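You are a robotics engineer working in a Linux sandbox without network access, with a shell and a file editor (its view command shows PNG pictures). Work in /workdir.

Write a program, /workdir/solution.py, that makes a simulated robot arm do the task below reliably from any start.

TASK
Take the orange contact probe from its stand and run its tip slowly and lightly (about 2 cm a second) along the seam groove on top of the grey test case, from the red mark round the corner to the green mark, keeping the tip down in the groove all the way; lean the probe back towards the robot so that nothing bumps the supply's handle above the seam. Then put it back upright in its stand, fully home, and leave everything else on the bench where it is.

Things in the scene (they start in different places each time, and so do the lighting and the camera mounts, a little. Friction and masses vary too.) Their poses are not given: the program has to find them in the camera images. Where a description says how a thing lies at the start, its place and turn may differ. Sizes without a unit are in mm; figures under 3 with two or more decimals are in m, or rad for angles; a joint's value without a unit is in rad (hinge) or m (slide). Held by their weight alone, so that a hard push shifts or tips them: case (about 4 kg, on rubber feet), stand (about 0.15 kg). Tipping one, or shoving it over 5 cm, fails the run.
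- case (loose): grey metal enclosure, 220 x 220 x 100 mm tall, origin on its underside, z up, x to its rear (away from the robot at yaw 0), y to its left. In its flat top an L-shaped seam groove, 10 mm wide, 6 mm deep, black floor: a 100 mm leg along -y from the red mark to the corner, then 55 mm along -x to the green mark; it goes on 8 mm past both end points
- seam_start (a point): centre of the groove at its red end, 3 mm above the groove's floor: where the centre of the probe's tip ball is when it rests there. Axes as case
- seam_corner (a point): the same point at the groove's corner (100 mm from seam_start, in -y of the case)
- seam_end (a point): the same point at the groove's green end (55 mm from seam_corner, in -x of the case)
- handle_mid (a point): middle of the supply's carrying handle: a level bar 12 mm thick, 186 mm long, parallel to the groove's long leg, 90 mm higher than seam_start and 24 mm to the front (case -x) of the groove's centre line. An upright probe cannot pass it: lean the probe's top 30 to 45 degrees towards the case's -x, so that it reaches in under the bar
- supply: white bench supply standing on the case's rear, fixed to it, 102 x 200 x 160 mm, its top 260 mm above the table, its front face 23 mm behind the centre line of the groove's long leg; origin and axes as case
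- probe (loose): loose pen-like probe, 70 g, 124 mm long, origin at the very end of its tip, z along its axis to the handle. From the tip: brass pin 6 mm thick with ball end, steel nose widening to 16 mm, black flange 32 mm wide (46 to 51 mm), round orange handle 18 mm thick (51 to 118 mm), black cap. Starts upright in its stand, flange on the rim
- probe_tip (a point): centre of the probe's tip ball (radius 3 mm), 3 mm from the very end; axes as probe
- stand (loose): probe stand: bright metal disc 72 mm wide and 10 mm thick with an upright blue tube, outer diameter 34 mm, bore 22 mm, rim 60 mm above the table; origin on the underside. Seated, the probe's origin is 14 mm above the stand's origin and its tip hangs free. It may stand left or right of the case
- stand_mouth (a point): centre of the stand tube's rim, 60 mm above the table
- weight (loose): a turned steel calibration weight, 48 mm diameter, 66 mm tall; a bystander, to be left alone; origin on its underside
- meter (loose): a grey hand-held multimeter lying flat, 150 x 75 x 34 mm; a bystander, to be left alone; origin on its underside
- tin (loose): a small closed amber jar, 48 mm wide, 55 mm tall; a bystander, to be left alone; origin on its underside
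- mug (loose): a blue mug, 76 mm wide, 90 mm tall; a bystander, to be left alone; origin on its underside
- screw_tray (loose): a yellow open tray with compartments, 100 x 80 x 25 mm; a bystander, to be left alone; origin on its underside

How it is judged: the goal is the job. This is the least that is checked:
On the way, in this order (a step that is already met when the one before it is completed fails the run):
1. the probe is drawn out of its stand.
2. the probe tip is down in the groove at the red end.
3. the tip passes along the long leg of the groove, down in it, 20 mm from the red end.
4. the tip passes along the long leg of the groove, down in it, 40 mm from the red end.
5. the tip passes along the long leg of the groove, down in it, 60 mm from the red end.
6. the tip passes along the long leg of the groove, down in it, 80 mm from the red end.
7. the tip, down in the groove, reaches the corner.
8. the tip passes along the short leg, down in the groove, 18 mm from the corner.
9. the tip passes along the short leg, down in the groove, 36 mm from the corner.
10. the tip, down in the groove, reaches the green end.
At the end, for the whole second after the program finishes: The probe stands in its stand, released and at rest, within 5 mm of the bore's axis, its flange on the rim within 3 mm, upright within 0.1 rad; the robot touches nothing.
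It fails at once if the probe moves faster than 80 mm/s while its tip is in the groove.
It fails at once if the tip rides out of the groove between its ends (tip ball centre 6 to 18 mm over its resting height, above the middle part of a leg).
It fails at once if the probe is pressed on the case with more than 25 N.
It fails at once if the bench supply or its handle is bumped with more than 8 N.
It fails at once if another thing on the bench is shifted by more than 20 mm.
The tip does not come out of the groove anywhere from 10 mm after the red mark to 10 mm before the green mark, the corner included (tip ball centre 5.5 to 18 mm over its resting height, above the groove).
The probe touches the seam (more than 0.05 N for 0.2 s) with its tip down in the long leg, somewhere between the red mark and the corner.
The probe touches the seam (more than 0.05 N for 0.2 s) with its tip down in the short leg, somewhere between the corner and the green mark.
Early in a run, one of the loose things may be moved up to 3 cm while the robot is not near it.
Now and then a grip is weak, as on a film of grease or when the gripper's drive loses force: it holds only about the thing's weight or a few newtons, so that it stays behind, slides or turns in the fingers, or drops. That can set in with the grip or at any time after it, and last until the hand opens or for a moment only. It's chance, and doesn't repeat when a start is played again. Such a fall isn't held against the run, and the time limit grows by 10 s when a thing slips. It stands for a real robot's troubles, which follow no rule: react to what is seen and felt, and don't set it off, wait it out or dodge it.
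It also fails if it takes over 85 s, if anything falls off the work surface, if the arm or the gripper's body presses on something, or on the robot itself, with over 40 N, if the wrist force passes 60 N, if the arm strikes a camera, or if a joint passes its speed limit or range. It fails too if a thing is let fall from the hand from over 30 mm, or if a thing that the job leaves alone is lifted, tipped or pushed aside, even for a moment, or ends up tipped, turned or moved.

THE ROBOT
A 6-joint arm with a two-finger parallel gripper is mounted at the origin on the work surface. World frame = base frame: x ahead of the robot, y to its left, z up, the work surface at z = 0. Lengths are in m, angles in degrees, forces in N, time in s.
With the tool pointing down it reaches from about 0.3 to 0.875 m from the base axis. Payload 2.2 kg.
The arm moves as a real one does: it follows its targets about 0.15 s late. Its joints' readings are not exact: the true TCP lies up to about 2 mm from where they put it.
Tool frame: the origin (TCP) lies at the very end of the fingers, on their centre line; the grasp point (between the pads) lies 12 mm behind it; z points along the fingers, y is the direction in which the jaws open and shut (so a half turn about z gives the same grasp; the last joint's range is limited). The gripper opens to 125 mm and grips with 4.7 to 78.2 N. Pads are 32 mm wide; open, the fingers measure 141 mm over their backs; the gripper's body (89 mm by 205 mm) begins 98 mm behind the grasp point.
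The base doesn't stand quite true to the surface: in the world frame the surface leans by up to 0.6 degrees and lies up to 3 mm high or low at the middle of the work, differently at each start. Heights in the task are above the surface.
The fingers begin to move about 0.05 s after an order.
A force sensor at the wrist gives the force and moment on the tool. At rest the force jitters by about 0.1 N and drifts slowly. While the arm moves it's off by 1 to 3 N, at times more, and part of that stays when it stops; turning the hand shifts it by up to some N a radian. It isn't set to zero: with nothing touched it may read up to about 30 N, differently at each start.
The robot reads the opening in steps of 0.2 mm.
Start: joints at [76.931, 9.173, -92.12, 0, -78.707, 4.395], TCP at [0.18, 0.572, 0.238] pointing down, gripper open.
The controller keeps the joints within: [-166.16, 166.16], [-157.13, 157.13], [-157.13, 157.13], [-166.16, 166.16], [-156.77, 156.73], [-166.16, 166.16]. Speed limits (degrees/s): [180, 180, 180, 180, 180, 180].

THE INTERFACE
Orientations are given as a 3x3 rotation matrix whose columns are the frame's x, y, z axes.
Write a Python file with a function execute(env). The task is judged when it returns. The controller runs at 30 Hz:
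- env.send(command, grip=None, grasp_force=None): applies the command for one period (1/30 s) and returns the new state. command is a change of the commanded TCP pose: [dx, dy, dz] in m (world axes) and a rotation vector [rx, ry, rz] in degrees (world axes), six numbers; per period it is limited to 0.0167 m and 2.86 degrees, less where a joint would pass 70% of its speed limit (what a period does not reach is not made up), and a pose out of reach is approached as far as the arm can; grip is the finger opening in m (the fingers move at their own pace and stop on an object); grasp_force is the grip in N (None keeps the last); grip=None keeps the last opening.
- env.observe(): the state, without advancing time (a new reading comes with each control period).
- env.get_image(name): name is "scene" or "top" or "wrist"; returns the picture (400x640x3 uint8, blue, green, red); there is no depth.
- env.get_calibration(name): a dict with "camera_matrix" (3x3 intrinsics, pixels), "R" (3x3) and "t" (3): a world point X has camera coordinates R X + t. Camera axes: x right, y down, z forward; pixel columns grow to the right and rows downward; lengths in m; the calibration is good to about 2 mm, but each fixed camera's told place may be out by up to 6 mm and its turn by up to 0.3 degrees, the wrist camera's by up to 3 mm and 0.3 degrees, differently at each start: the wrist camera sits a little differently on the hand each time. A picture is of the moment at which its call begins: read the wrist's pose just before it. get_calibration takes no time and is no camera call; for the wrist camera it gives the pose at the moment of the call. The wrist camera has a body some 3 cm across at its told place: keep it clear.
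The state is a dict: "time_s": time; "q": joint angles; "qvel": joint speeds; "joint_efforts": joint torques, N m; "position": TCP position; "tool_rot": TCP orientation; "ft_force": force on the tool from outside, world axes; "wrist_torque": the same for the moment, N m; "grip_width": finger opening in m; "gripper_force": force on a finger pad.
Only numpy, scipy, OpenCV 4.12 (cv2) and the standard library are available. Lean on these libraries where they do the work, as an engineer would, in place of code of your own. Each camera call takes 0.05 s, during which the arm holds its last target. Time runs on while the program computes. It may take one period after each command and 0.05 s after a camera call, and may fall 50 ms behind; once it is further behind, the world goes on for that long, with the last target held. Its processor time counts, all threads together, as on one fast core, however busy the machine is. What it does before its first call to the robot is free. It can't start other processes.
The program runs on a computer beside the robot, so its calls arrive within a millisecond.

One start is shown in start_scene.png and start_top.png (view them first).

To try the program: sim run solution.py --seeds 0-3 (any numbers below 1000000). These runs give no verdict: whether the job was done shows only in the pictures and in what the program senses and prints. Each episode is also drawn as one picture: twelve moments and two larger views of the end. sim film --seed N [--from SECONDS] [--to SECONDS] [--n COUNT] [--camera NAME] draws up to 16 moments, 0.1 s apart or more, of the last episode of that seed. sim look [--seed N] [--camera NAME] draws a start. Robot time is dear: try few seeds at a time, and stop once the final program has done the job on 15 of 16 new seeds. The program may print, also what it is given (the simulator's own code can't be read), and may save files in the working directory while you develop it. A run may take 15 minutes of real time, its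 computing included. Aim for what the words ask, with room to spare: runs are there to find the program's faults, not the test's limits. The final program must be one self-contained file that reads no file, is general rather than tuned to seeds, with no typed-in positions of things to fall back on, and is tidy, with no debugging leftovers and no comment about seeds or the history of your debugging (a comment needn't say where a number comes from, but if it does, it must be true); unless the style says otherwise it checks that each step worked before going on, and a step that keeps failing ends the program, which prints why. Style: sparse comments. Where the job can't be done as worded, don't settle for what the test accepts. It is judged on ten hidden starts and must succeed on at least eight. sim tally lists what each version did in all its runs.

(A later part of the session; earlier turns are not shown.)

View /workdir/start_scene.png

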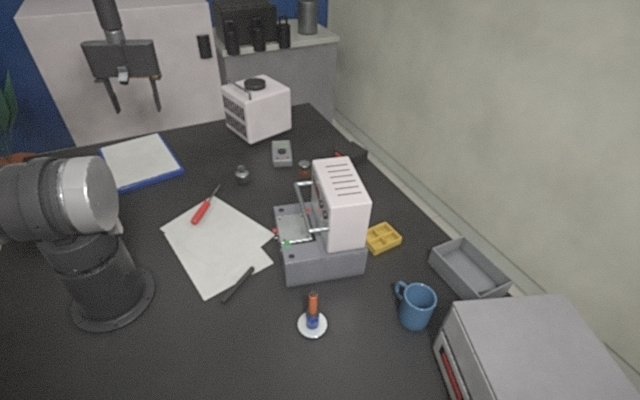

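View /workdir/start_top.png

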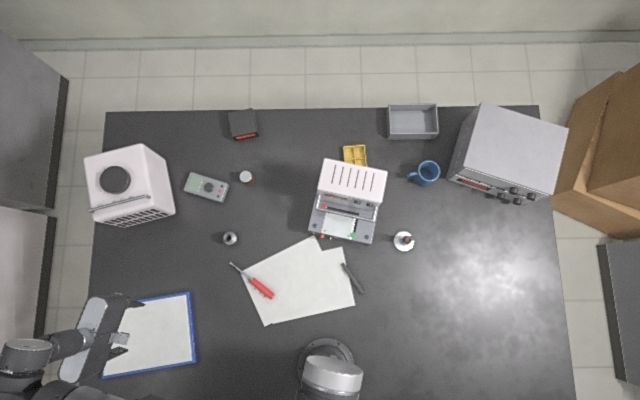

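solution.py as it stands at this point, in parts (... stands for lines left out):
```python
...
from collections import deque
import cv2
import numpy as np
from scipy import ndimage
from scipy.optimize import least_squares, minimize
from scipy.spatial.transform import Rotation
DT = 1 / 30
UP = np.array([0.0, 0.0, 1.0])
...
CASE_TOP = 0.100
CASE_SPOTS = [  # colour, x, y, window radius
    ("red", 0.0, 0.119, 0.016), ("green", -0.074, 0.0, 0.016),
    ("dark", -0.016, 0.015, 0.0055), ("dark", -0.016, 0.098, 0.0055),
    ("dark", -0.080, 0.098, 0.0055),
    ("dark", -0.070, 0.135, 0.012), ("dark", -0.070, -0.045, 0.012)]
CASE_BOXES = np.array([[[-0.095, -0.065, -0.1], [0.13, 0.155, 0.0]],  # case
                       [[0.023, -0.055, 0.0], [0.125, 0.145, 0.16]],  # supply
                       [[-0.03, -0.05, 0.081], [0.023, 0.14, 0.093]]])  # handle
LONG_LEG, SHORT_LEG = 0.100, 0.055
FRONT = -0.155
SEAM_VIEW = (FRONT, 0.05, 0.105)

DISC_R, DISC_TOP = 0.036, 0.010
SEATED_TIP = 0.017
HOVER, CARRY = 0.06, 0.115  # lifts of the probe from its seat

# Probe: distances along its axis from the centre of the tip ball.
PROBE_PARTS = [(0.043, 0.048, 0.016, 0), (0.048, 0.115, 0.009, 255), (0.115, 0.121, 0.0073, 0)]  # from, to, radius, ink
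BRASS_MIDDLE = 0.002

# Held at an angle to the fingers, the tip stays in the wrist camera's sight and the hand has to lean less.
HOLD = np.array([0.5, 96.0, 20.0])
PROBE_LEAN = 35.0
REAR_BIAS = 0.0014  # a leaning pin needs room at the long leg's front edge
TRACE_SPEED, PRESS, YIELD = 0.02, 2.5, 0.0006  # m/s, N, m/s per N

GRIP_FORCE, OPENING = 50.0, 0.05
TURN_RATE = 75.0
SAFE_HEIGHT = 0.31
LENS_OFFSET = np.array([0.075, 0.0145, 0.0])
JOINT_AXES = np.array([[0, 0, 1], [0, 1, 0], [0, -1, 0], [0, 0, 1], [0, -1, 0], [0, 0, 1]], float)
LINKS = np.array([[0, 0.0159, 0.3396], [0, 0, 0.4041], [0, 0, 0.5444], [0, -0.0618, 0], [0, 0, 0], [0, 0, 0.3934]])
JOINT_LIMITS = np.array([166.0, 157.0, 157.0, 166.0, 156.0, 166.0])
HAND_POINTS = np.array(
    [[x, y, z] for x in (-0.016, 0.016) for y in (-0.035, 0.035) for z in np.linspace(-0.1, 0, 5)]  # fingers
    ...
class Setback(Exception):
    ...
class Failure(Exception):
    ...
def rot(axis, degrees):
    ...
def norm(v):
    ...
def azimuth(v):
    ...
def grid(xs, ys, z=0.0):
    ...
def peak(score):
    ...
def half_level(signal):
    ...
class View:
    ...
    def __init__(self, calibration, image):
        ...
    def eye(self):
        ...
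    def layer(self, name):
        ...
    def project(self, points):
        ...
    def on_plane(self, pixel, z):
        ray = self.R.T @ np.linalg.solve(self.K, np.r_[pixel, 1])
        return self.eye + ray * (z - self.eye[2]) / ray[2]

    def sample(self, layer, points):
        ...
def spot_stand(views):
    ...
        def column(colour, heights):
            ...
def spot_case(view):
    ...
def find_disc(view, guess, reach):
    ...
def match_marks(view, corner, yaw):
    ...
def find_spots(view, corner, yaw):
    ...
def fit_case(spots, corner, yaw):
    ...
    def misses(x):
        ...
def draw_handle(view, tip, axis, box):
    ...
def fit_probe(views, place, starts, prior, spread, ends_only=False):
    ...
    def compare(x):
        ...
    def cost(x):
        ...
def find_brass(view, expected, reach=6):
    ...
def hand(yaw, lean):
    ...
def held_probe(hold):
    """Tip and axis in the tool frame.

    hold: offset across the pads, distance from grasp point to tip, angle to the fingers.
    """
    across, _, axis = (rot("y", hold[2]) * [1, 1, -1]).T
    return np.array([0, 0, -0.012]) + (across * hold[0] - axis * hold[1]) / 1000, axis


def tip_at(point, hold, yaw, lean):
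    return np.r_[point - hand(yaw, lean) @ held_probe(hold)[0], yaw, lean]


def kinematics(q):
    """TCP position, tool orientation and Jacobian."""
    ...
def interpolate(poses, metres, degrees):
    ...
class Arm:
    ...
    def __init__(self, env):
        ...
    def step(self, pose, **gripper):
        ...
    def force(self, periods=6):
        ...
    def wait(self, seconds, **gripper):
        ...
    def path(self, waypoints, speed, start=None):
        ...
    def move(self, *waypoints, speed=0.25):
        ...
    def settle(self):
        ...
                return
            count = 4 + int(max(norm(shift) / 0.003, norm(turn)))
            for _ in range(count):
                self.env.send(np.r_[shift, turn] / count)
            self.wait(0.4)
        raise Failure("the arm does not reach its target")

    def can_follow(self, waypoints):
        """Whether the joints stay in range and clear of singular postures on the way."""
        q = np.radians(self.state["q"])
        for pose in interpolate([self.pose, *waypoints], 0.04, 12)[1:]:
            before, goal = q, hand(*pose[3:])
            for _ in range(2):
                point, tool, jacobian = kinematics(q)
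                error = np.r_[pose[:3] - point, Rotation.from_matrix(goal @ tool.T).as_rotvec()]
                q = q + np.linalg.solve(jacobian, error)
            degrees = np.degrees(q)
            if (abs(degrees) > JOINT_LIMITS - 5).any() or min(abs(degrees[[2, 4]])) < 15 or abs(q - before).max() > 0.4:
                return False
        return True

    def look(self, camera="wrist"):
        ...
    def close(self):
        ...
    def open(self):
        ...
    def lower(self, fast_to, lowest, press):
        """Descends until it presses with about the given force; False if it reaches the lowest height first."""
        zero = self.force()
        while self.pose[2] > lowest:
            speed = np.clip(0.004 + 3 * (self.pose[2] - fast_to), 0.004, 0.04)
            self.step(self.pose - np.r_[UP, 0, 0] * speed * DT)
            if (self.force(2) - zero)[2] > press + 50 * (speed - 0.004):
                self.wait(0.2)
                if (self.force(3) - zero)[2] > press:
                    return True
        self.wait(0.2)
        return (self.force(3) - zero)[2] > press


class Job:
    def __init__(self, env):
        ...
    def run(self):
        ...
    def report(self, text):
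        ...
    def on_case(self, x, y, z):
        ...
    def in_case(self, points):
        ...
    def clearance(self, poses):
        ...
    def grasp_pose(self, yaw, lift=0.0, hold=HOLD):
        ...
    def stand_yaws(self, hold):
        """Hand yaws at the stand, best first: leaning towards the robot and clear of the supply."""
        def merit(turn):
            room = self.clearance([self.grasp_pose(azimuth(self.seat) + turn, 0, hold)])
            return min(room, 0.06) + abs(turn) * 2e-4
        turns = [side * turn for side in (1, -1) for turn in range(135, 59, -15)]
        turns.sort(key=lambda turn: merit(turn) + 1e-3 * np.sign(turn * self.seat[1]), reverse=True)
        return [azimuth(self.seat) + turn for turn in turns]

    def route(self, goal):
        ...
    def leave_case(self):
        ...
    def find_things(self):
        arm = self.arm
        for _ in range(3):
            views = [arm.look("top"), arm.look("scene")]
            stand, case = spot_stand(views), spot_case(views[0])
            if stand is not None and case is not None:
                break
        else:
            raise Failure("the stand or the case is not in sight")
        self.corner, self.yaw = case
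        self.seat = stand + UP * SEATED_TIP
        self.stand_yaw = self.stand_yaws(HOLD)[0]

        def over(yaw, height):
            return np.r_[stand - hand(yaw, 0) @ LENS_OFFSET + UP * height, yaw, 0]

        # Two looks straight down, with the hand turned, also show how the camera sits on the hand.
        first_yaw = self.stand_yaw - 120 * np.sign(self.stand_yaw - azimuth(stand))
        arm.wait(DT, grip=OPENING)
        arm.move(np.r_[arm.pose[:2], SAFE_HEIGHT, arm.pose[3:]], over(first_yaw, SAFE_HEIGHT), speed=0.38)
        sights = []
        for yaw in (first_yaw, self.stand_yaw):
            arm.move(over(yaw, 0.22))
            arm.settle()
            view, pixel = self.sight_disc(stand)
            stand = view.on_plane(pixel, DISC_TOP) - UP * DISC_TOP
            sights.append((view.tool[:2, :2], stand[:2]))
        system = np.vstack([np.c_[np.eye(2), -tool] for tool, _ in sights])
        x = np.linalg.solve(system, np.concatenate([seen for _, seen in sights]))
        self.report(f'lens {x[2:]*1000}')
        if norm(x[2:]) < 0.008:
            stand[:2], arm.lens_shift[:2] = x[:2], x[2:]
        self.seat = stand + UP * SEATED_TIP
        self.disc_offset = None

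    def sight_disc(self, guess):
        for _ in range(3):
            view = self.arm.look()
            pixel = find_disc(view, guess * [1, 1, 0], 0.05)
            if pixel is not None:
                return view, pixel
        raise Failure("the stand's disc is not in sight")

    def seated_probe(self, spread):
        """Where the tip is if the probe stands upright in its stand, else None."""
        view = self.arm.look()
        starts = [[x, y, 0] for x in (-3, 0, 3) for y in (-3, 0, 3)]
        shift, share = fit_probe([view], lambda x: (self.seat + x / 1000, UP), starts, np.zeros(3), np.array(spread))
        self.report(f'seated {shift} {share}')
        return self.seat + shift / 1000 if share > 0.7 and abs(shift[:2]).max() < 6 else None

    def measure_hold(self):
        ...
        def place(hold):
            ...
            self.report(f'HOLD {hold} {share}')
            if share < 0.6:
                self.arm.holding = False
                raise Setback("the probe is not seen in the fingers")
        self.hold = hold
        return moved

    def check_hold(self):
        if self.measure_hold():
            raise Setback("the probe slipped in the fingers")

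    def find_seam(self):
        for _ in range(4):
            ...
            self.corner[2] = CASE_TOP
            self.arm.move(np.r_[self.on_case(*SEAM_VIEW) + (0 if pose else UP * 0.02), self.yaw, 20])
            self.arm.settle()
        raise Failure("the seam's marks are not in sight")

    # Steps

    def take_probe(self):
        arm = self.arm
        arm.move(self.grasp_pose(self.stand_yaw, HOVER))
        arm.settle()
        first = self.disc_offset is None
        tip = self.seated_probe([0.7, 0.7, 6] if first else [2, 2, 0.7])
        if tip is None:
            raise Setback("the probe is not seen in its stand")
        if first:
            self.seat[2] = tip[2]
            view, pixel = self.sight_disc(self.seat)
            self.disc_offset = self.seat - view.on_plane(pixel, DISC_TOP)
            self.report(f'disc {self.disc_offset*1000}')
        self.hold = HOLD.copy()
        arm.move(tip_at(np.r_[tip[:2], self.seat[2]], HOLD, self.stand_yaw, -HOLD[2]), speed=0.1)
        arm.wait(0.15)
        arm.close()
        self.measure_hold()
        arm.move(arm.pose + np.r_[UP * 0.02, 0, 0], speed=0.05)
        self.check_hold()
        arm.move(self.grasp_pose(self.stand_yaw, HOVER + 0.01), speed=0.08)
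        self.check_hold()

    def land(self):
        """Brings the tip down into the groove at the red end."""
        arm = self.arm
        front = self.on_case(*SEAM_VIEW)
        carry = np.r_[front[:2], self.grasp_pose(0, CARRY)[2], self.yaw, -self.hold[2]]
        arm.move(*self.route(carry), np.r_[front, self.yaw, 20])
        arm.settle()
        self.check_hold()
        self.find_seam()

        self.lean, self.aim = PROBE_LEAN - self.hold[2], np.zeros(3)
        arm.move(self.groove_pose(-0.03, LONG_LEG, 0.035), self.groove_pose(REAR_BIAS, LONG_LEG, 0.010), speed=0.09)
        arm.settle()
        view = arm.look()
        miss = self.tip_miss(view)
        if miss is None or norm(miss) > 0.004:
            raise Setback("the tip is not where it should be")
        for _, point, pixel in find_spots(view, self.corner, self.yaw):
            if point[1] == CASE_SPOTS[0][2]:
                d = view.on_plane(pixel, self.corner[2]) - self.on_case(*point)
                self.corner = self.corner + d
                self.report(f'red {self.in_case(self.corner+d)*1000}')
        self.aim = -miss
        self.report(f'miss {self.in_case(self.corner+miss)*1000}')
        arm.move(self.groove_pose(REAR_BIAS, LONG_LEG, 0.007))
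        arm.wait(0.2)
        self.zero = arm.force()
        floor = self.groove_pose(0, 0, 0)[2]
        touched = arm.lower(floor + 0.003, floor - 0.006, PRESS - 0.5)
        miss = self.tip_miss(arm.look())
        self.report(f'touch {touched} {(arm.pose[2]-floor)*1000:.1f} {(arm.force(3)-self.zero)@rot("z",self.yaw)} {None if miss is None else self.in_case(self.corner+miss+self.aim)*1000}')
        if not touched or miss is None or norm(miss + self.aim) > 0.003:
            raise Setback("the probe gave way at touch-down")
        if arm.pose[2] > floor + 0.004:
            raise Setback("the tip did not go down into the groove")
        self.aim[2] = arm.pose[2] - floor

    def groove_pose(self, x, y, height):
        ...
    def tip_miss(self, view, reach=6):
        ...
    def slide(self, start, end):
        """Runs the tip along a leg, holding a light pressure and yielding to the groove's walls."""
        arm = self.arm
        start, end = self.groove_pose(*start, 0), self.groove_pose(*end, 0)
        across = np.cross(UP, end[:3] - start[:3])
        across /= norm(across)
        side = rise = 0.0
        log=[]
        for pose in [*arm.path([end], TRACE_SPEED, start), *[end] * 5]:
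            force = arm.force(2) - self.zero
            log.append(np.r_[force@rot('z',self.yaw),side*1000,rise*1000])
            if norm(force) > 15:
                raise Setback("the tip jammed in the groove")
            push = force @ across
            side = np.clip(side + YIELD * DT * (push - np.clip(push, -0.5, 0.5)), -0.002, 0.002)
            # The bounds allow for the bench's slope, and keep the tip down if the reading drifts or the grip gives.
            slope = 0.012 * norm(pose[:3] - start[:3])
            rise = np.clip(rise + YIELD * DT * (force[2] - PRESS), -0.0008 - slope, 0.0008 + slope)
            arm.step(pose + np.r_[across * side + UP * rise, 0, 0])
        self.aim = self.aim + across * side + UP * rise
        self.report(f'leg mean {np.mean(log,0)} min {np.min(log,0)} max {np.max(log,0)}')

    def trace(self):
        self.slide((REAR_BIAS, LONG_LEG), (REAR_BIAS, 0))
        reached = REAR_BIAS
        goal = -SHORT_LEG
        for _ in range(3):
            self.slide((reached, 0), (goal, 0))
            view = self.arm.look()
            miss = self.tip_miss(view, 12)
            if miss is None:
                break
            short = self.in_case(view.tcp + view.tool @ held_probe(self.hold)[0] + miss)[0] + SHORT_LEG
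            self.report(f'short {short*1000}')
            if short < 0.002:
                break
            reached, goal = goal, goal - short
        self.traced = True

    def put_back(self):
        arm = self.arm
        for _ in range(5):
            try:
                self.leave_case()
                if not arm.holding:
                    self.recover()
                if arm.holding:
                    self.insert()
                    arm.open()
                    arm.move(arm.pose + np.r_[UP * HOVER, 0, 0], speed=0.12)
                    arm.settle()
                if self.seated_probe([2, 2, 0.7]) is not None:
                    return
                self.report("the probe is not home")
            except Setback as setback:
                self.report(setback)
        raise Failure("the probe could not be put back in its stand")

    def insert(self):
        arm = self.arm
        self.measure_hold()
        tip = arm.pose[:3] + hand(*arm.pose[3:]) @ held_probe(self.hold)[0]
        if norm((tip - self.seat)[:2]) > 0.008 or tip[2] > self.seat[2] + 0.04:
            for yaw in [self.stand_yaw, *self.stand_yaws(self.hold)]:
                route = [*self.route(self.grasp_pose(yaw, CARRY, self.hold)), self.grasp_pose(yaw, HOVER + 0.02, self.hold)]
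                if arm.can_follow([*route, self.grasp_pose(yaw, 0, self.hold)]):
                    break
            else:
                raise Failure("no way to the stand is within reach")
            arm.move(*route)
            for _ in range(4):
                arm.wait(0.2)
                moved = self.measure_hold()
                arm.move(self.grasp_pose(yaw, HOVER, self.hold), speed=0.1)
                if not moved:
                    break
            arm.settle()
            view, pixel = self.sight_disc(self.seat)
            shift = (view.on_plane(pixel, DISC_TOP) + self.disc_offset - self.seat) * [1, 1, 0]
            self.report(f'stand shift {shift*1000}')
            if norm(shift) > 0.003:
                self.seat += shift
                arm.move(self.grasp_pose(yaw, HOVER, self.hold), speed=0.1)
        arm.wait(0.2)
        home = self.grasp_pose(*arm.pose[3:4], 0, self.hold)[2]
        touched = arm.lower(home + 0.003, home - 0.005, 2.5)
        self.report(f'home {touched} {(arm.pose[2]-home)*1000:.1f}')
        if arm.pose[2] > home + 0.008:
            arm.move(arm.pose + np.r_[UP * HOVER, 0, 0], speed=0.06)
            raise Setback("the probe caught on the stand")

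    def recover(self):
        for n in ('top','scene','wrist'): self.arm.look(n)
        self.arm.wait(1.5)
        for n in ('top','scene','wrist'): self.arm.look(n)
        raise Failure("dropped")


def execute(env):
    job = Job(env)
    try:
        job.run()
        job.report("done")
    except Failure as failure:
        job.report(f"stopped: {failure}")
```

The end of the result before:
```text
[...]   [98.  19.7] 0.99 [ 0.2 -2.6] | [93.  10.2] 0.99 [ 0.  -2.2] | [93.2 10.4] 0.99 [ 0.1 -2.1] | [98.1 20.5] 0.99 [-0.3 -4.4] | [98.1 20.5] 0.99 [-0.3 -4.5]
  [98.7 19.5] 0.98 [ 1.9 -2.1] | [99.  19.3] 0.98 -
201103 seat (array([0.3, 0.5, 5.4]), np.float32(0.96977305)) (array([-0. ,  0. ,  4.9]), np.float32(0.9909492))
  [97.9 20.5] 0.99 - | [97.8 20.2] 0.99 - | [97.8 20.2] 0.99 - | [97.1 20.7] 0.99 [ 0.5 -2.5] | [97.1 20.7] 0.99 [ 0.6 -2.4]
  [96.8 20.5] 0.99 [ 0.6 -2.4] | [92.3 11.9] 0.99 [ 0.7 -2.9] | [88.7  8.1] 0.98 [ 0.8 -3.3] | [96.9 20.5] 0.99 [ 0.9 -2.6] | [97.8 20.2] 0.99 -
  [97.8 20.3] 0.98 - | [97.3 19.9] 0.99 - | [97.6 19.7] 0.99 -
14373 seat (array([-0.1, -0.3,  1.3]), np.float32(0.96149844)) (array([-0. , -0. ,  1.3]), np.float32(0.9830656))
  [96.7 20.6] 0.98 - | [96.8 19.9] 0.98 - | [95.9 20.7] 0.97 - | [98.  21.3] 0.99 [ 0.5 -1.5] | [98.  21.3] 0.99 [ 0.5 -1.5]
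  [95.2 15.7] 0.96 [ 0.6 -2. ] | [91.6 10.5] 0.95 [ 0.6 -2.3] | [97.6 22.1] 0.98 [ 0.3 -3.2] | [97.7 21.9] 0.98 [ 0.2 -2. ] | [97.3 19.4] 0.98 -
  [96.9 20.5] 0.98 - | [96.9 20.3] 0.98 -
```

```bash
cd /workdir; cat > a11.py <<'E'
from solution import *; import time
class Env:
    def observe(s):
        q=np.array([76.931, 9.173, -92.12, 0, -78.707, 4.395]); p,R,_=kinematics(np.radians(q)); return dict(q=q,position=p,tool_rot=R)
a=Arm(Env()); base=np.array([.45,0,.3,0,0.])
t=time.time();n=0
for lean in (45,35):
  for r in (.33,.4,.47,.55,.65):
    print('pick',lean,r,[y for y in range(-180,181,15) if a.can_follow([base,np.r_[r,0,.2,y,0],np.r_[r,0,.1,y,lean],np.r_[r,0,.013,y,lean]])])
print((time.time()-t)/250)
for d in (51,61,70):
  for r in (.48,.55,.62,.7,.75):
    print('stand',d,r,[y for y in range(0,181,15) if a.can_follow([base,np.r_[r,0,.22,y,-20],np.r_[r,0,.18,y,-d],np.r_[r,0,.1,y,-d]])],[y for y in range(0,-181,-15) if a.can_follow([base,np.r_[r,0,.22,y,-20],np.r_[r,0,.18,y,-d],np.r_[r,0,.1,y,-d]])])
E
python3 a11.py
```

```text
pick 45 0.33 [-105, -90, -75, -60, 60, 75, 90, 105, 120, 135]
pick 45 0.4 [-120, -105, -90, -75, -60, 60, 75, 90, 105, 120, 135]
pick 45 0.47 [-120, -105, -90, -75, -60, 60, 75, 90, 105, 120, 135]
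pick 45 0.55 [-135, -120, -105, -90, -75, -60, 60, 75, 90, 105, 120, 135, 150]
pick 45 0.65 [-135, -120, -105, -90, -75, -60, 45, 60, 75, 90, 105, 120, 135, 150]
pick 35 0.33 [-120, -105, -90, -75, 60, 75, 90, 105, 120, 135]
pick 35 0.4 [-120, -105, -90, -75, -60, 60, 75, 90, 105, 120, 135]
pick 35 0.47 [-135, -120, -105, -90, -75, -60, 15, 60, 75, 90, 105, 120, 135, 150]
pick 35 0.55 [-135, -120, -105, -90, -75, -60, 15, 60, 75, 90, 105, 120, 135, 150]
pick 35 0.65 [-135, -120, -105, -90, -75, -60, 15, 45, 60, 75, 90, 105, 120, 135, 150]
0.015534440040588378
stand 51 0.48 [0, 15, 30, 45, 60, 75, 90, 105, 120, 135] [0, -15, -30, -45, -60, -75, -90, -105, -120, -135, -150]
stand 51 0.55 [0, 15, 30, 45, 60, 75, 90, 105, 120, 135] [0, -15, -30, -45, -60, -75, -90, -105, -120, -135]
stand 51 0.62 [0, 15, 30, 45, 60, 75, 90, 105, 120, 135] [0, -15, -30, -45, -60, -75, -90, -105, -120, -135]
stand 51 0.7 [45, 60, 75, 90, 105, 120, 135] [-60, -75, -90, -105, -120, -135]
stand 51 0.75 [60, 75, 90, 105, 120, 135] [-75, -90, -105, -120, -135]
stand 61 0.48 [0, 15, 30, 45, 60, 75, 90, 105, 120, 135] [0, -15, -30, -45, -60, -75, -90, -105, -120, -135, -150]
stand 61 0.55 [0, 15, 30, 45, 60, 75, 90, 105, 120, 135] [0, -15, -30, -45, -60, -75, -90, -105, -120, -135]
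stand 61 0.62 [30, 45, 60, 75, 90, 105, 120, 135] [-30, -45, -60, -75, -90, -105, -120, -135]
stand 61 0.7 [60, 75, 90, 105, 120, 135] [-60, -75, -90, -105, -120, -135]
stand 61 0.75 [75, 90, 105, 120, 135] [-75, -90, -105, -120, -135]
stand 70 0.48 [0, 15, 30, 45, 60, 75, 90, 105, 120, 135] [0, -15, -30, -45, -60, -75, -90, -105, -120, -135, -150]
stand 70 0.55 [0, 15, 30, 45, 60, 75, 90, 105, 120, 135] [0, -15, -30, -45, -60, -75, -90, -105, -120, -135, -150]
stand 70 0.62 [45, 60, 75, 90, 105, 120, 135] [-45, -60, -75, -90, -105, -120, -135]
stand 70 0.7 [60, 75, 90, 105, 120, 135] [-75, -90, -105, -120, -135]
stand 70 0.75 [75, 90, 105, 120, 135] [-75, -90, -105, -120, -135]
```

```bash
cd /workdir; python3 - <<'E'
s=open('vis.py').read()
s=s.replace("REAR_BIAS = 0.0014","REAR_BIAS = 0.001")
s=s.replace('''        ray = self.R.T @ np.linalg.solve(self.K, np.r_[pixel, 1])
        return self.eye + ray * (z - self.eye[2]) / ray[2]
''','''        ray = np.insert(np.asarray(pixel, float), 2, 1, axis=-1) @ np.linalg.inv(self.K).T @ self.R
        return self.eye + ray * (z - self.eye[2]) / ray[..., 2:]
''')
s=s.replace('''BRASS_MIDDLE = 0.002
''','''BRASS_MIDDLE, HANDLE_MIDDLE = 0.002, 0.0815
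LYING_HEIGHT = 0.0125  # of the handle's middle
''')
s=s.replace("PROBE_LEAN = 35.0","PROBE_LEAN = 35.0\nPICK_LEAN = 37.0")
s+='''

def lying_probe(x):
    """Tip and axis from the handle's middle (mm) and the azimuth and elevation in which the tip points."""
    forward = rot("z", x[3]) @ rot("y", -x[4])[:, 0]
    return x[:3] / 1000 + forward * HANDLE_MIDDLE, -forward


def orange_bars(view, height_at):
    """Orange patches shaped like the lying handle, as (misfit, middle, azimuth)."""
    count, labels, stats, centres = cv2.connectedComponentsWithStats((view.layer("handle") > 0.5).astype(np.uint8))
    bars = []
    for label in np.flatnonzero(stats[1:, cv2.CC_STAT_AREA] > 25) + 1:
        z = height_at(view, centres[label]) + LYING_HEIGHT
        points = view.on_plane(np.argwhere(labels == label)[:, ::-1], z)
        middle = points.mean(0)
        variances, axes = np.linalg.eigh(np.cov(points[:, :2].T))
        width, length = np.sqrt(12 * variances.clip(0))
        if 0.04 < length < 0.095 and 0.008 < width < 0.035 and 0.2 < norm(middle[:2]) < 0.87 and middle[0] > 0:
            bars.append((abs(length - 0.067) + 2 * abs(width - 0.019), middle, azimuth(axes[:, 1])))
    return bars


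def nose_evidence(view, tip, axis):
    """How much the picture differs, where flange and nose should be, from the ground beside them."""
    side = np.cross(axis, UP)
    along = np.linspace(0, 0.036, 13)[:, None, None] * axis + tip
    strip = view.sample(view.image, along + np.array([-0.014, 0, 0.014])[:, None] * side).astype(float)
    return np.minimum(*(abs(strip[:, 1] - strip[:, k]).sum(1) for k in (0, 2))).mean()
'''
open('vis.py','w').write(s)

s=open('arm.py').read()
s=s.replace('''def tip_at(''','''def hold_of(pose, tip, axis):
    tool = hand(*pose[3:])
    angle = np.degrees(np.arctan2(*-(axis @ tool)[[0, 2]]))
    across, _, along = ((tip - pose[:3]) @ tool + [0, 0, 0.012]) @ rot("y", angle) * 1000
    return np.array([across, along, angle])


def tip_at(''')
s=s.replace('across, _, axis = (rot("y", hold[2]) * [1, 1, -1]).T','across, _, axis = (rot("y", hold[2]) * [1, 1, -1]).T')
s=s.replace("np.clip(0.004 + 3 * (self.pose[2] - fast_to), 0.004, 0.04)","np.clip(0.003 + 3 * (self.pose[2] - fast_to), 0.003, 0.04)").replace("(speed - 0.004)","(speed - 0.003)")
s=s.replace("def can_follow(self, waypoints):","def can_follow(self, waypoints):")
open('arm.py','w').write(s)

s=open('job.py').read()
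a=s.index('    def seated_probe'); b=s.index('    def check_hold')
s=s[:a]+'''    def update_stand(self, least):
        view, pixel = self.sight_disc(self.seat)
        shift = (view.on_plane(pixel, DISC_TOP) + self.disc_offset - self.seat) * [1, 1, 0]
        self.report(f'stand shift {shift*1000}')
        if norm(shift) > least:
            self.seat += shift
        return view

    def standing_probe(self, view, spread):
        """Shift of the probe from its seat, or None unless it is seen upright in the stand."""
        starts = [[x, y, 0] for x in (-4, 0, 4) for y in (-4, 0, 4)]
        shift, share = fit_probe([view], lambda x: (self.seat + x / 1000, UP), starts, np.zeros(3), np.array(spread))
        self.report(f'seated {shift} {share}')
        return shift / 1000 if share > 0.75 and norm(shift[:2]) < 9 else None

    def inspect_stand(self):
        """Looks at the stand from just above the grasp; returns the probe's shift from its seat, or None."""
        self.arm.move(self.grasp_pose(self.stand_yaw, HOVER + 0.01))
        self.arm.settle()
        return self.standing_probe(self.update_stand(0.0015), [2, 2, 0.5])

    def measure_hold(self):
        """Looks how the probe sits in the fingers; True if it has moved there."""
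        view = self.arm.look()

        def place(x):
            tip, axis = held_probe([self.hold[0], *x])
            return view.tcp + view.tool @ tip, view.tool @ axis

        known = self.hold[1:]
        seen, share = fit_probe([view], place, [known], known, np.array([8.0, 8.0]), ends_only=True)
        self.report(f'hold {seen} {share} {self.arm.state["gripper_force"]:.1f}')
        if share > 0.9 and (abs(seen - known) < [3, 3.5]).all():
            return False
        starts = [[length, angle] for length in range(60, 125, 6) for angle in range(-35, 100, 5)]
        seen, share = fit_probe([view], place, starts, known, np.array([20.0, 30.0]), ends_only=True)
        self.report(f'HOLD {seen} {share}')
        if share < 0.6:
            raise Setback("the probe is not seen in the fingers")
        self.hold[1:] = seen
        return True

'''+s[b:]
a=s.index('    def take_probe'); b=s.index('    def land')
s=s[:a]+'''    def take_probe(self):
        arm = self.arm
        self.hold = HOLD.copy()
        arm.move(self.grasp_pose(self.stand_yaw) + np.r_[self.probe_shift * [1, 1, 0], 0, 0], speed=0.1)
        arm.wait(0.15)
        arm.close()
        arm.move(arm.pose + np.r_[UP * 0.02, 0, 0], speed=0.05)
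        self.check_hold()
        arm.move(self.grasp_pose(self.stand_yaw, HOVER + 0.01), speed=0.08)
        self.check_hold()

'''+s[b:]
s=s.replace('''        self.disc_offset = None
''','''
        arm.move(self.grasp_pose(self.stand_yaw, HOVER + 0.01))
        arm.settle()
        view, pixel = self.sight_disc(stand)
        self.probe_shift = self.standing_probe(view, [0.5, 0.5, 6])
        if self.probe_shift is None:
            raise Failure("the probe is not seen in its stand")
        self.seat[2] += self.probe_shift[2]
        self.disc_offset = self.seat - view.on_plane(pixel, DISC_TOP)
        self.report(f'disc {self.disc_offset*1000}')
''')
s=s.replace("        self.corner, self.yaw = case\n","        self.corner, self.yaw = case\n        self.overview = views[0]\n")
s=s.replace("range(135, 59, -15)","(135, 120, 105)")
s=s.replace("floor - 0.006, PRESS - 0.5)","floor - 0.006, PRESS - 0.7)")
s=s.replace('''        self.slide((REAR_BIAS, LONG_LEG), (REAR_BIAS, 0))''','''        self.slide((REAR_BIAS, LONG_LEG), (REAR_BIAS, 0))''')
s=s.replace("for pose in [*arm.path([end], TRACE_SPEED, start), *[end] * 5]:","for pose in [*[start] * 4, *arm.path([end], TRACE_SPEED, start), *[end] * 3]:")
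a=s.index('    def put_back'); b=s.index('def execute')
s=s[:a]+'''    def put_back(self):
        arm = self.arm
        for _ in range(6):
            try:
                self.leave_case()
                if not arm.holding:
                    self.recover()
                if arm.holding:
                    self.insert()
                    arm.open()
                    arm.move(arm.pose + np.r_[UP * (HOVER + 0.01), 0, 0], speed=0.12)
                self.probe_shift = self.inspect_stand()
                if self.probe_shift is None:
                    raise Setback("the probe is not in its stand")
                if norm(self.probe_shift[:2]) < 0.0045 or not self.traced:
                    return
                self.report("the probe is off the stand's centre")
                self.take_probe()
            except Setback as setback:
                self.report(setback)
        raise Failure("the probe could not be put back in its stand")

    def insert(self):
        arm = self.arm
        self.measure_hold()
        tip = arm.pose[:3] + hand(*arm.pose[3:]) @ held_probe(self.hold)[0]
        if norm((tip - self.seat)[:2]) > 0.008 or tip[2] > self.seat[2] + 0.04:
            arm.move(*self.way_to_stand())
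            for _ in range(4):
                arm.wait(0.2)
                moved = self.measure_hold()
                arm.move(self.upright_pose(HOVER + 0.02 * moved), speed=0.1)
                if not moved:
                    break
            else:
                arm.move(self.upright_pose(HOVER), speed=0.1)
            arm.settle()
            self.update_stand(0.003)
            if norm(self.upright_pose(HOVER) - arm.pose) > 0.001:
                arm.move(self.upright_pose(HOVER), speed=0.1)
        arm.wait(0.2)
        home = tip_at(self.seat, self.hold, *arm.pose[3:])[2]
        touched = arm.lower(home + 0.003, home - 0.005, 2.0)
        self.report(f'home {touched} {(arm.pose[2]-home)*1000:.1f}')
        if arm.pose[2] > home + 0.008:
            arm.move(arm.pose + np.r_[UP * HOVER, 0, 0], speed=0.06)
            raise Setback("the probe caught on the stand")

    def upright_pose(self, lift):
        return self.grasp_pose(self.stand_yaw, lift, self.hold)

    def way_to_stand(self):
        for self.stand_yaw in [self.stand_yaw, *self.stand_yaws(self.hold)]:
            carry = self.upright_pose(CARRY)
            carry[2], carry[4] = max(carry[2], self.grasp_pose(0, CARRY)[2]), max(carry[4], -HOLD[2])
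            way = [*self.route(carry), self.upright_pose(HOVER + 0.02)]
            if self.clearance([self.upright_pose(0)]) > 0.012 and self.arm.can_follow([*way, self.upright_pose(0)]):
                return way
        raise Failure("no way to the stand is within reach")

    # A dropped probe

    def recover(self):
        """Picks the probe up so that it can be stood upright, unless it is in its stand."""
        arm = self.arm
        arm.open()
        if norm((arm.pose[:3] - self.seat)[:2]) < 0.06:
            arm.move(np.r_[arm.pose[:2], max(arm.pose[2], 0.18), arm.pose[3:]])
            if self.inspect_stand() is not None:
                return
        probe = self.search_bench()
        for _ in range(3):
            if self.pick(probe, [(0, PICK_LEAN)]):
                return
            if not self.pick(probe, [(flip, lean) for lean in (0, 15, -15, 30, -30) for flip in (0, 180)]):
                raise Failure("the fallen probe lies out of the hand's reach")
            probe = self.examine(*self.lay_down())
            if probe is None:
                break
        raise Setback("the probe does not lie so that it can be stood up")

    def ground(self, view, pixel):
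        """Height of the surface seen at a pixel: the case's top or the bench."""
        x, y, _ = self.in_case(view.on_plane(pixel, self.corner[2] + LYING_HEIGHT))
        (x0, y0, _), (_, y1, _) = CASE_BOXES[0]
        return self.corner[2] if x0 < x < 0.023 and y0 < y < y1 else self.seat[2] - SEATED_TIP

    def search_bench(self):
        arm = self.arm
        for aside in (0, 25, -25):
            place = rot("z", aside) @ arm.pose[:3]
            arm.move(np.r_[arm.pose[:2], max(arm.pose[2], 0.25), arm.pose[3:]],
                     np.r_[place[:2], SAFE_HEIGHT, self.near_yaw(place), 0])
            arm.wait(0.2)
            bars = [bar for camera in ("wrist", "top", "scene") for bar in orange_bars(arm.look(camera), self.ground)]
            self.report(f'bars {bars}')
            tried = []
            for _, middle, heading in sorted(bars, key=lambda bar: bar[0]):
                if len(tried) < 2 and all(norm(middle - other) > 0.04 for other in tried):
                    tried.append(middle)
                    probe = self.examine(middle, heading)
                    if probe is not None:
                        return probe
        raise Failure("the fallen probe is not in sight")

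    def near_yaw(self, place):
        return np.clip(self.arm.pose[3], azimuth(place) - 120, azimuth(place) + 120)

    def examine(self, middle, heading):
        """Parameters of the lying probe from two wrist pictures, or None."""
        arm = self.arm
        for _ in range(3):
            yaw, views = self.near_yaw(middle), []
            side = rot("z", heading)[:, 1] * 0.04
            side *= np.sign(side @ (arm.pose[:3] - middle)) or 1
            for height in (0.17, 0.23, SAFE_HEIGHT):
                poses = [np.r_[(middle + shift - hand(yaw, 0) @ LENS_OFFSET * 0.7)[:2], height, yaw, 0] for shift in (side, -side)]
                if height > middle[2] + 0.1 and self.clearance(interpolate([arm.pose, *poses], 0.03, 20)[1:]) > 0.02:
                    break
            for pose in poses:
                arm.move(pose)
                arm.settle()
                views.append(arm.look())
            bars = [bar for bar in orange_bars(views[1], self.ground) if norm(bar[1] - middle) < 0.15]
            if not bars:
                return None
            _, middle, heading = min(bars, key=lambda bar: bar[0])
            guesses = [np.r_[middle * 1000, heading + flip, 6] for flip in (0, 180)]
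            evidence = [sum(nose_evidence(view, *lying_probe(x)) for view in views) for x in guesses]
            guess = guesses[np.argmax(evidence)]
            probe, share = fit_probe(views, lying_probe, [guess], guess, np.array([10, 10, 5, 10, 4.0]))
            self.report(f'lying {guess} {evidence} {probe} {share}')
            if share > 0.85:
                return probe
        return None

    def pick_poses(self, probe, flip, lean):
        """Waypoints down to a grasp of the lying probe, or None if the hand cannot go there."""
        middle = probe[:3] / 1000
        yaw = azimuth(middle) + (probe[3] + flip - azimuth(middle) + 180) % 360 - 180
        low_corner = 0.016 * np.sin(np.radians(abs(lean)))
        grasp = np.r_[middle + rot("z", yaw)[:, 0] * lean * 2e-4 + UP * (low_corner - LYING_HEIGHT + 0.002), yaw, lean]
        way = [np.r_[grasp[:3] - hand(yaw, lean)[:, 2] * 0.05 + UP * 0.1, yaw, lean / 2],
               grasp + np.r_[UP * 0.035, 0, 0], grasp]
        points = np.vstack([pose[:3] + HAND_POINTS @ hand(*pose[3:]).T for pose in way])
        near_stand = (np.linalg.norm((points - self.seat)[:, :2], axis=1) < 0.03) & (points[:, 2] < 0.075)
        room = self.clearance(interpolate(way[:2], 0.03, 10) if middle[2] > 0.07 else interpolate(way, 0.03, 10))
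        return way if room > 0.008 and not near_stand.any() and self.arm.can_follow(way) else None

    def pick(self, probe, choices):
        arm = self.arm
        way = next(filter(None, (self.pick_poses(probe, *choice) for choice in choices)), None)
        if way is None:
            return False
        arm.move(*way[:2])
        arm.settle()
        floor = way[2][2]
        if arm.lower(floor + 0.001, floor - 0.005, 2.0):
            arm.move(arm.pose + np.r_[UP * 0.002, 0, 0])
        self.report(f'pick {way[2]} {(arm.pose[2]-floor)*1000}')
        self.hold = hold_of(np.r_[arm.pose[:2], floor, arm.pose[3:]], *lying_probe(probe))
        self.report(f'{self.hold}')
        self.lifted_from = way
        try:
            arm.close()
        except Setback:
            arm.open()
            arm.move(*way[1::-1], speed=0.15)
            raise
        arm.move(*way[1::-1], speed=0.15)
        return True

    def lay_down(self):
        """Lays the probe on a clear spot, turned so that a leaning hand can pick it up."""
        arm = self.arm
        bench = self.seat[2] - SEATED_TIP
        pointing = azimuth(-hand(*arm.pose[3:]) @ held_probe(self.hold)[1])
        edges = np.hypot(*np.gradient(cv2.GaussianBlur(self.overview.layer("grey"), (0, 0), 1)))
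        patch = grid(*[np.linspace(-0.07, 0.07, 15)] * 2)
        options = []
        for radius in (0.34, 0.38, 0.42):
            for bearing in azimuth(arm.pose[:3]) + np.arange(-40, 41, 10):
                spot = rot("z", bearing) @ [radius, 0, bench + LYING_HEIGHT]
                clutter = self.overview.sample(edges, patch + spot).mean()
                for heading in (bearing + 90, bearing - 90):
                    turn = (heading - pointing + 180) % 360 - 180
                    options.append((30 * clutter + norm(spot - arm.pose[:3]) + abs(turn) / 900, spot, heading, turn))
        for _, spot, heading, turn in sorted(options, key=lambda option: option[0]):
            down = np.r_[spot[:2], bench + 0.002, arm.pose[3] + turn, 0]
            way = [np.r_[spot[:2], arm.pose[2], down[3:]], down + np.r_[UP * 0.03, 0, 0]]
            if (self.in_case(spot)[0] < -0.19 and norm((spot - self.seat)[:2]) > 0.14 and arm.can_follow(way)
                    and self.pick_poses(np.r_[spot * 1000, heading, 6], 0, PICK_LEAN)):
                arm.move(*way)
                arm.wait(0.3)
                arm.lower(down[2] + 0.005, down[2] - 0.006, 1.5)
                arm.open()
                arm.move(way[0])
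                return spot, heading
        raise Failure("there is no room to turn the probe round")


'''+s[b:]
open('job.py','w').write(s)
E
cat > mk.sh <<'E'
cat vis.py arm.py job.py > solution.py; cat solution.py harness.py > dev.py
E
cat > mkdrop.sh <<'E'
# usage: mkdrop.sh delay_after_first_grip duration mode
cat dev.py > drop.py; cat >> drop.py <<F
_m={}
def _meddle(tap,c,g,f):
    if not tap.log: return c,g,f
    s=tap.log[-1]; t=s['time_s']
    if 't0' not in _m and s['gripper_force']>20: _m['t0']=t+$1
    if t>_m.get('t0',1e9) and 'end' not in _m:
        if g is not None and g>.01: _m['end']=1; return c,g,f
        if t<_m['t0']+$2: return (c,0.022,f) if '$3'=='drop' else (c,g,4.7)
        _m['end']=1; return c,0.0,50
    return c,g,f
F
E
sh mk.sh; sh mkdrop.sh 4.2 0.5 drop; python3 -c "
from solution import *
p=np.array([.4,.1,.2,30,37.]); h=np.array([-5,90,55.]); t,a=held_probe(h); R=hand(30,37); print(hold_of(p,p[:3]+R@t,R@a)); print(lying_probe(np.array([400,0,12,90,6.])))"; sim run drop.py --seeds 2
```

```text
[-5. 90. 55.]
(array([0.4       , 0.08105353, 0.02051907]), array([-2.20828221e-16, -9.94521895e-01, -1.04528463e-01]))
seed 2: ran (21.77 s)
  peaks (forces smoothed over 0.04 s; joint_speed as a share of its limit): {'wrist_N': 3.02, 'joint_speed': 0.41}
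  printed:
    key 196244
    7.8 s: lens [ 2.3205 -3.4688]
    10.0 s: seated [ 0.1332 -0.4763 -0.0826] 0.9666891098022461
    10.0 s: disc [1.1505 0.1192 6.9174]
    12.5 s: hold [96.1772 20.3757] 0.9797413349151611 49.9
    13.6 s: hold [96.6894 19.6634] 0.9793502688407898 49.9
    16.4 s: the probe left the fingers
    17.9 s: bars [(np.float64(0.03220456489714656), array([0.6354, 0.251 , 0.0124]), np.float64(170.40349277008764)), (np.float64(0.0017315626984222149), array([0.5775, 0.1585, 0.0124]), np.float64(64.69969597358119)), (np.float64(0.0306269995666458), array([0.6292, 0.2741, 0.0124]), np.float64(76.8592522737144)), (np.float64(0.014198638431169384), array([0.5804, 0.1738, 0.0124]), np.float64(63.86806601952111))]
    20.4 s: lying [575.8235 157.739   12.4174 244.2701   6.    ] [np.float64(58.69230769230769), np.float64(367.0769230769231)] [576.2435 156.9734  14.8919 245.2313   5.2562] 0.9385604858398438
    20.4 s: stopped: the fallen probe lies out of the hand's reach
seed 2 drawn, picture: /workdir/pics/film_22_2.png
1 run
```

View /workdir/pics/film_22_2.png

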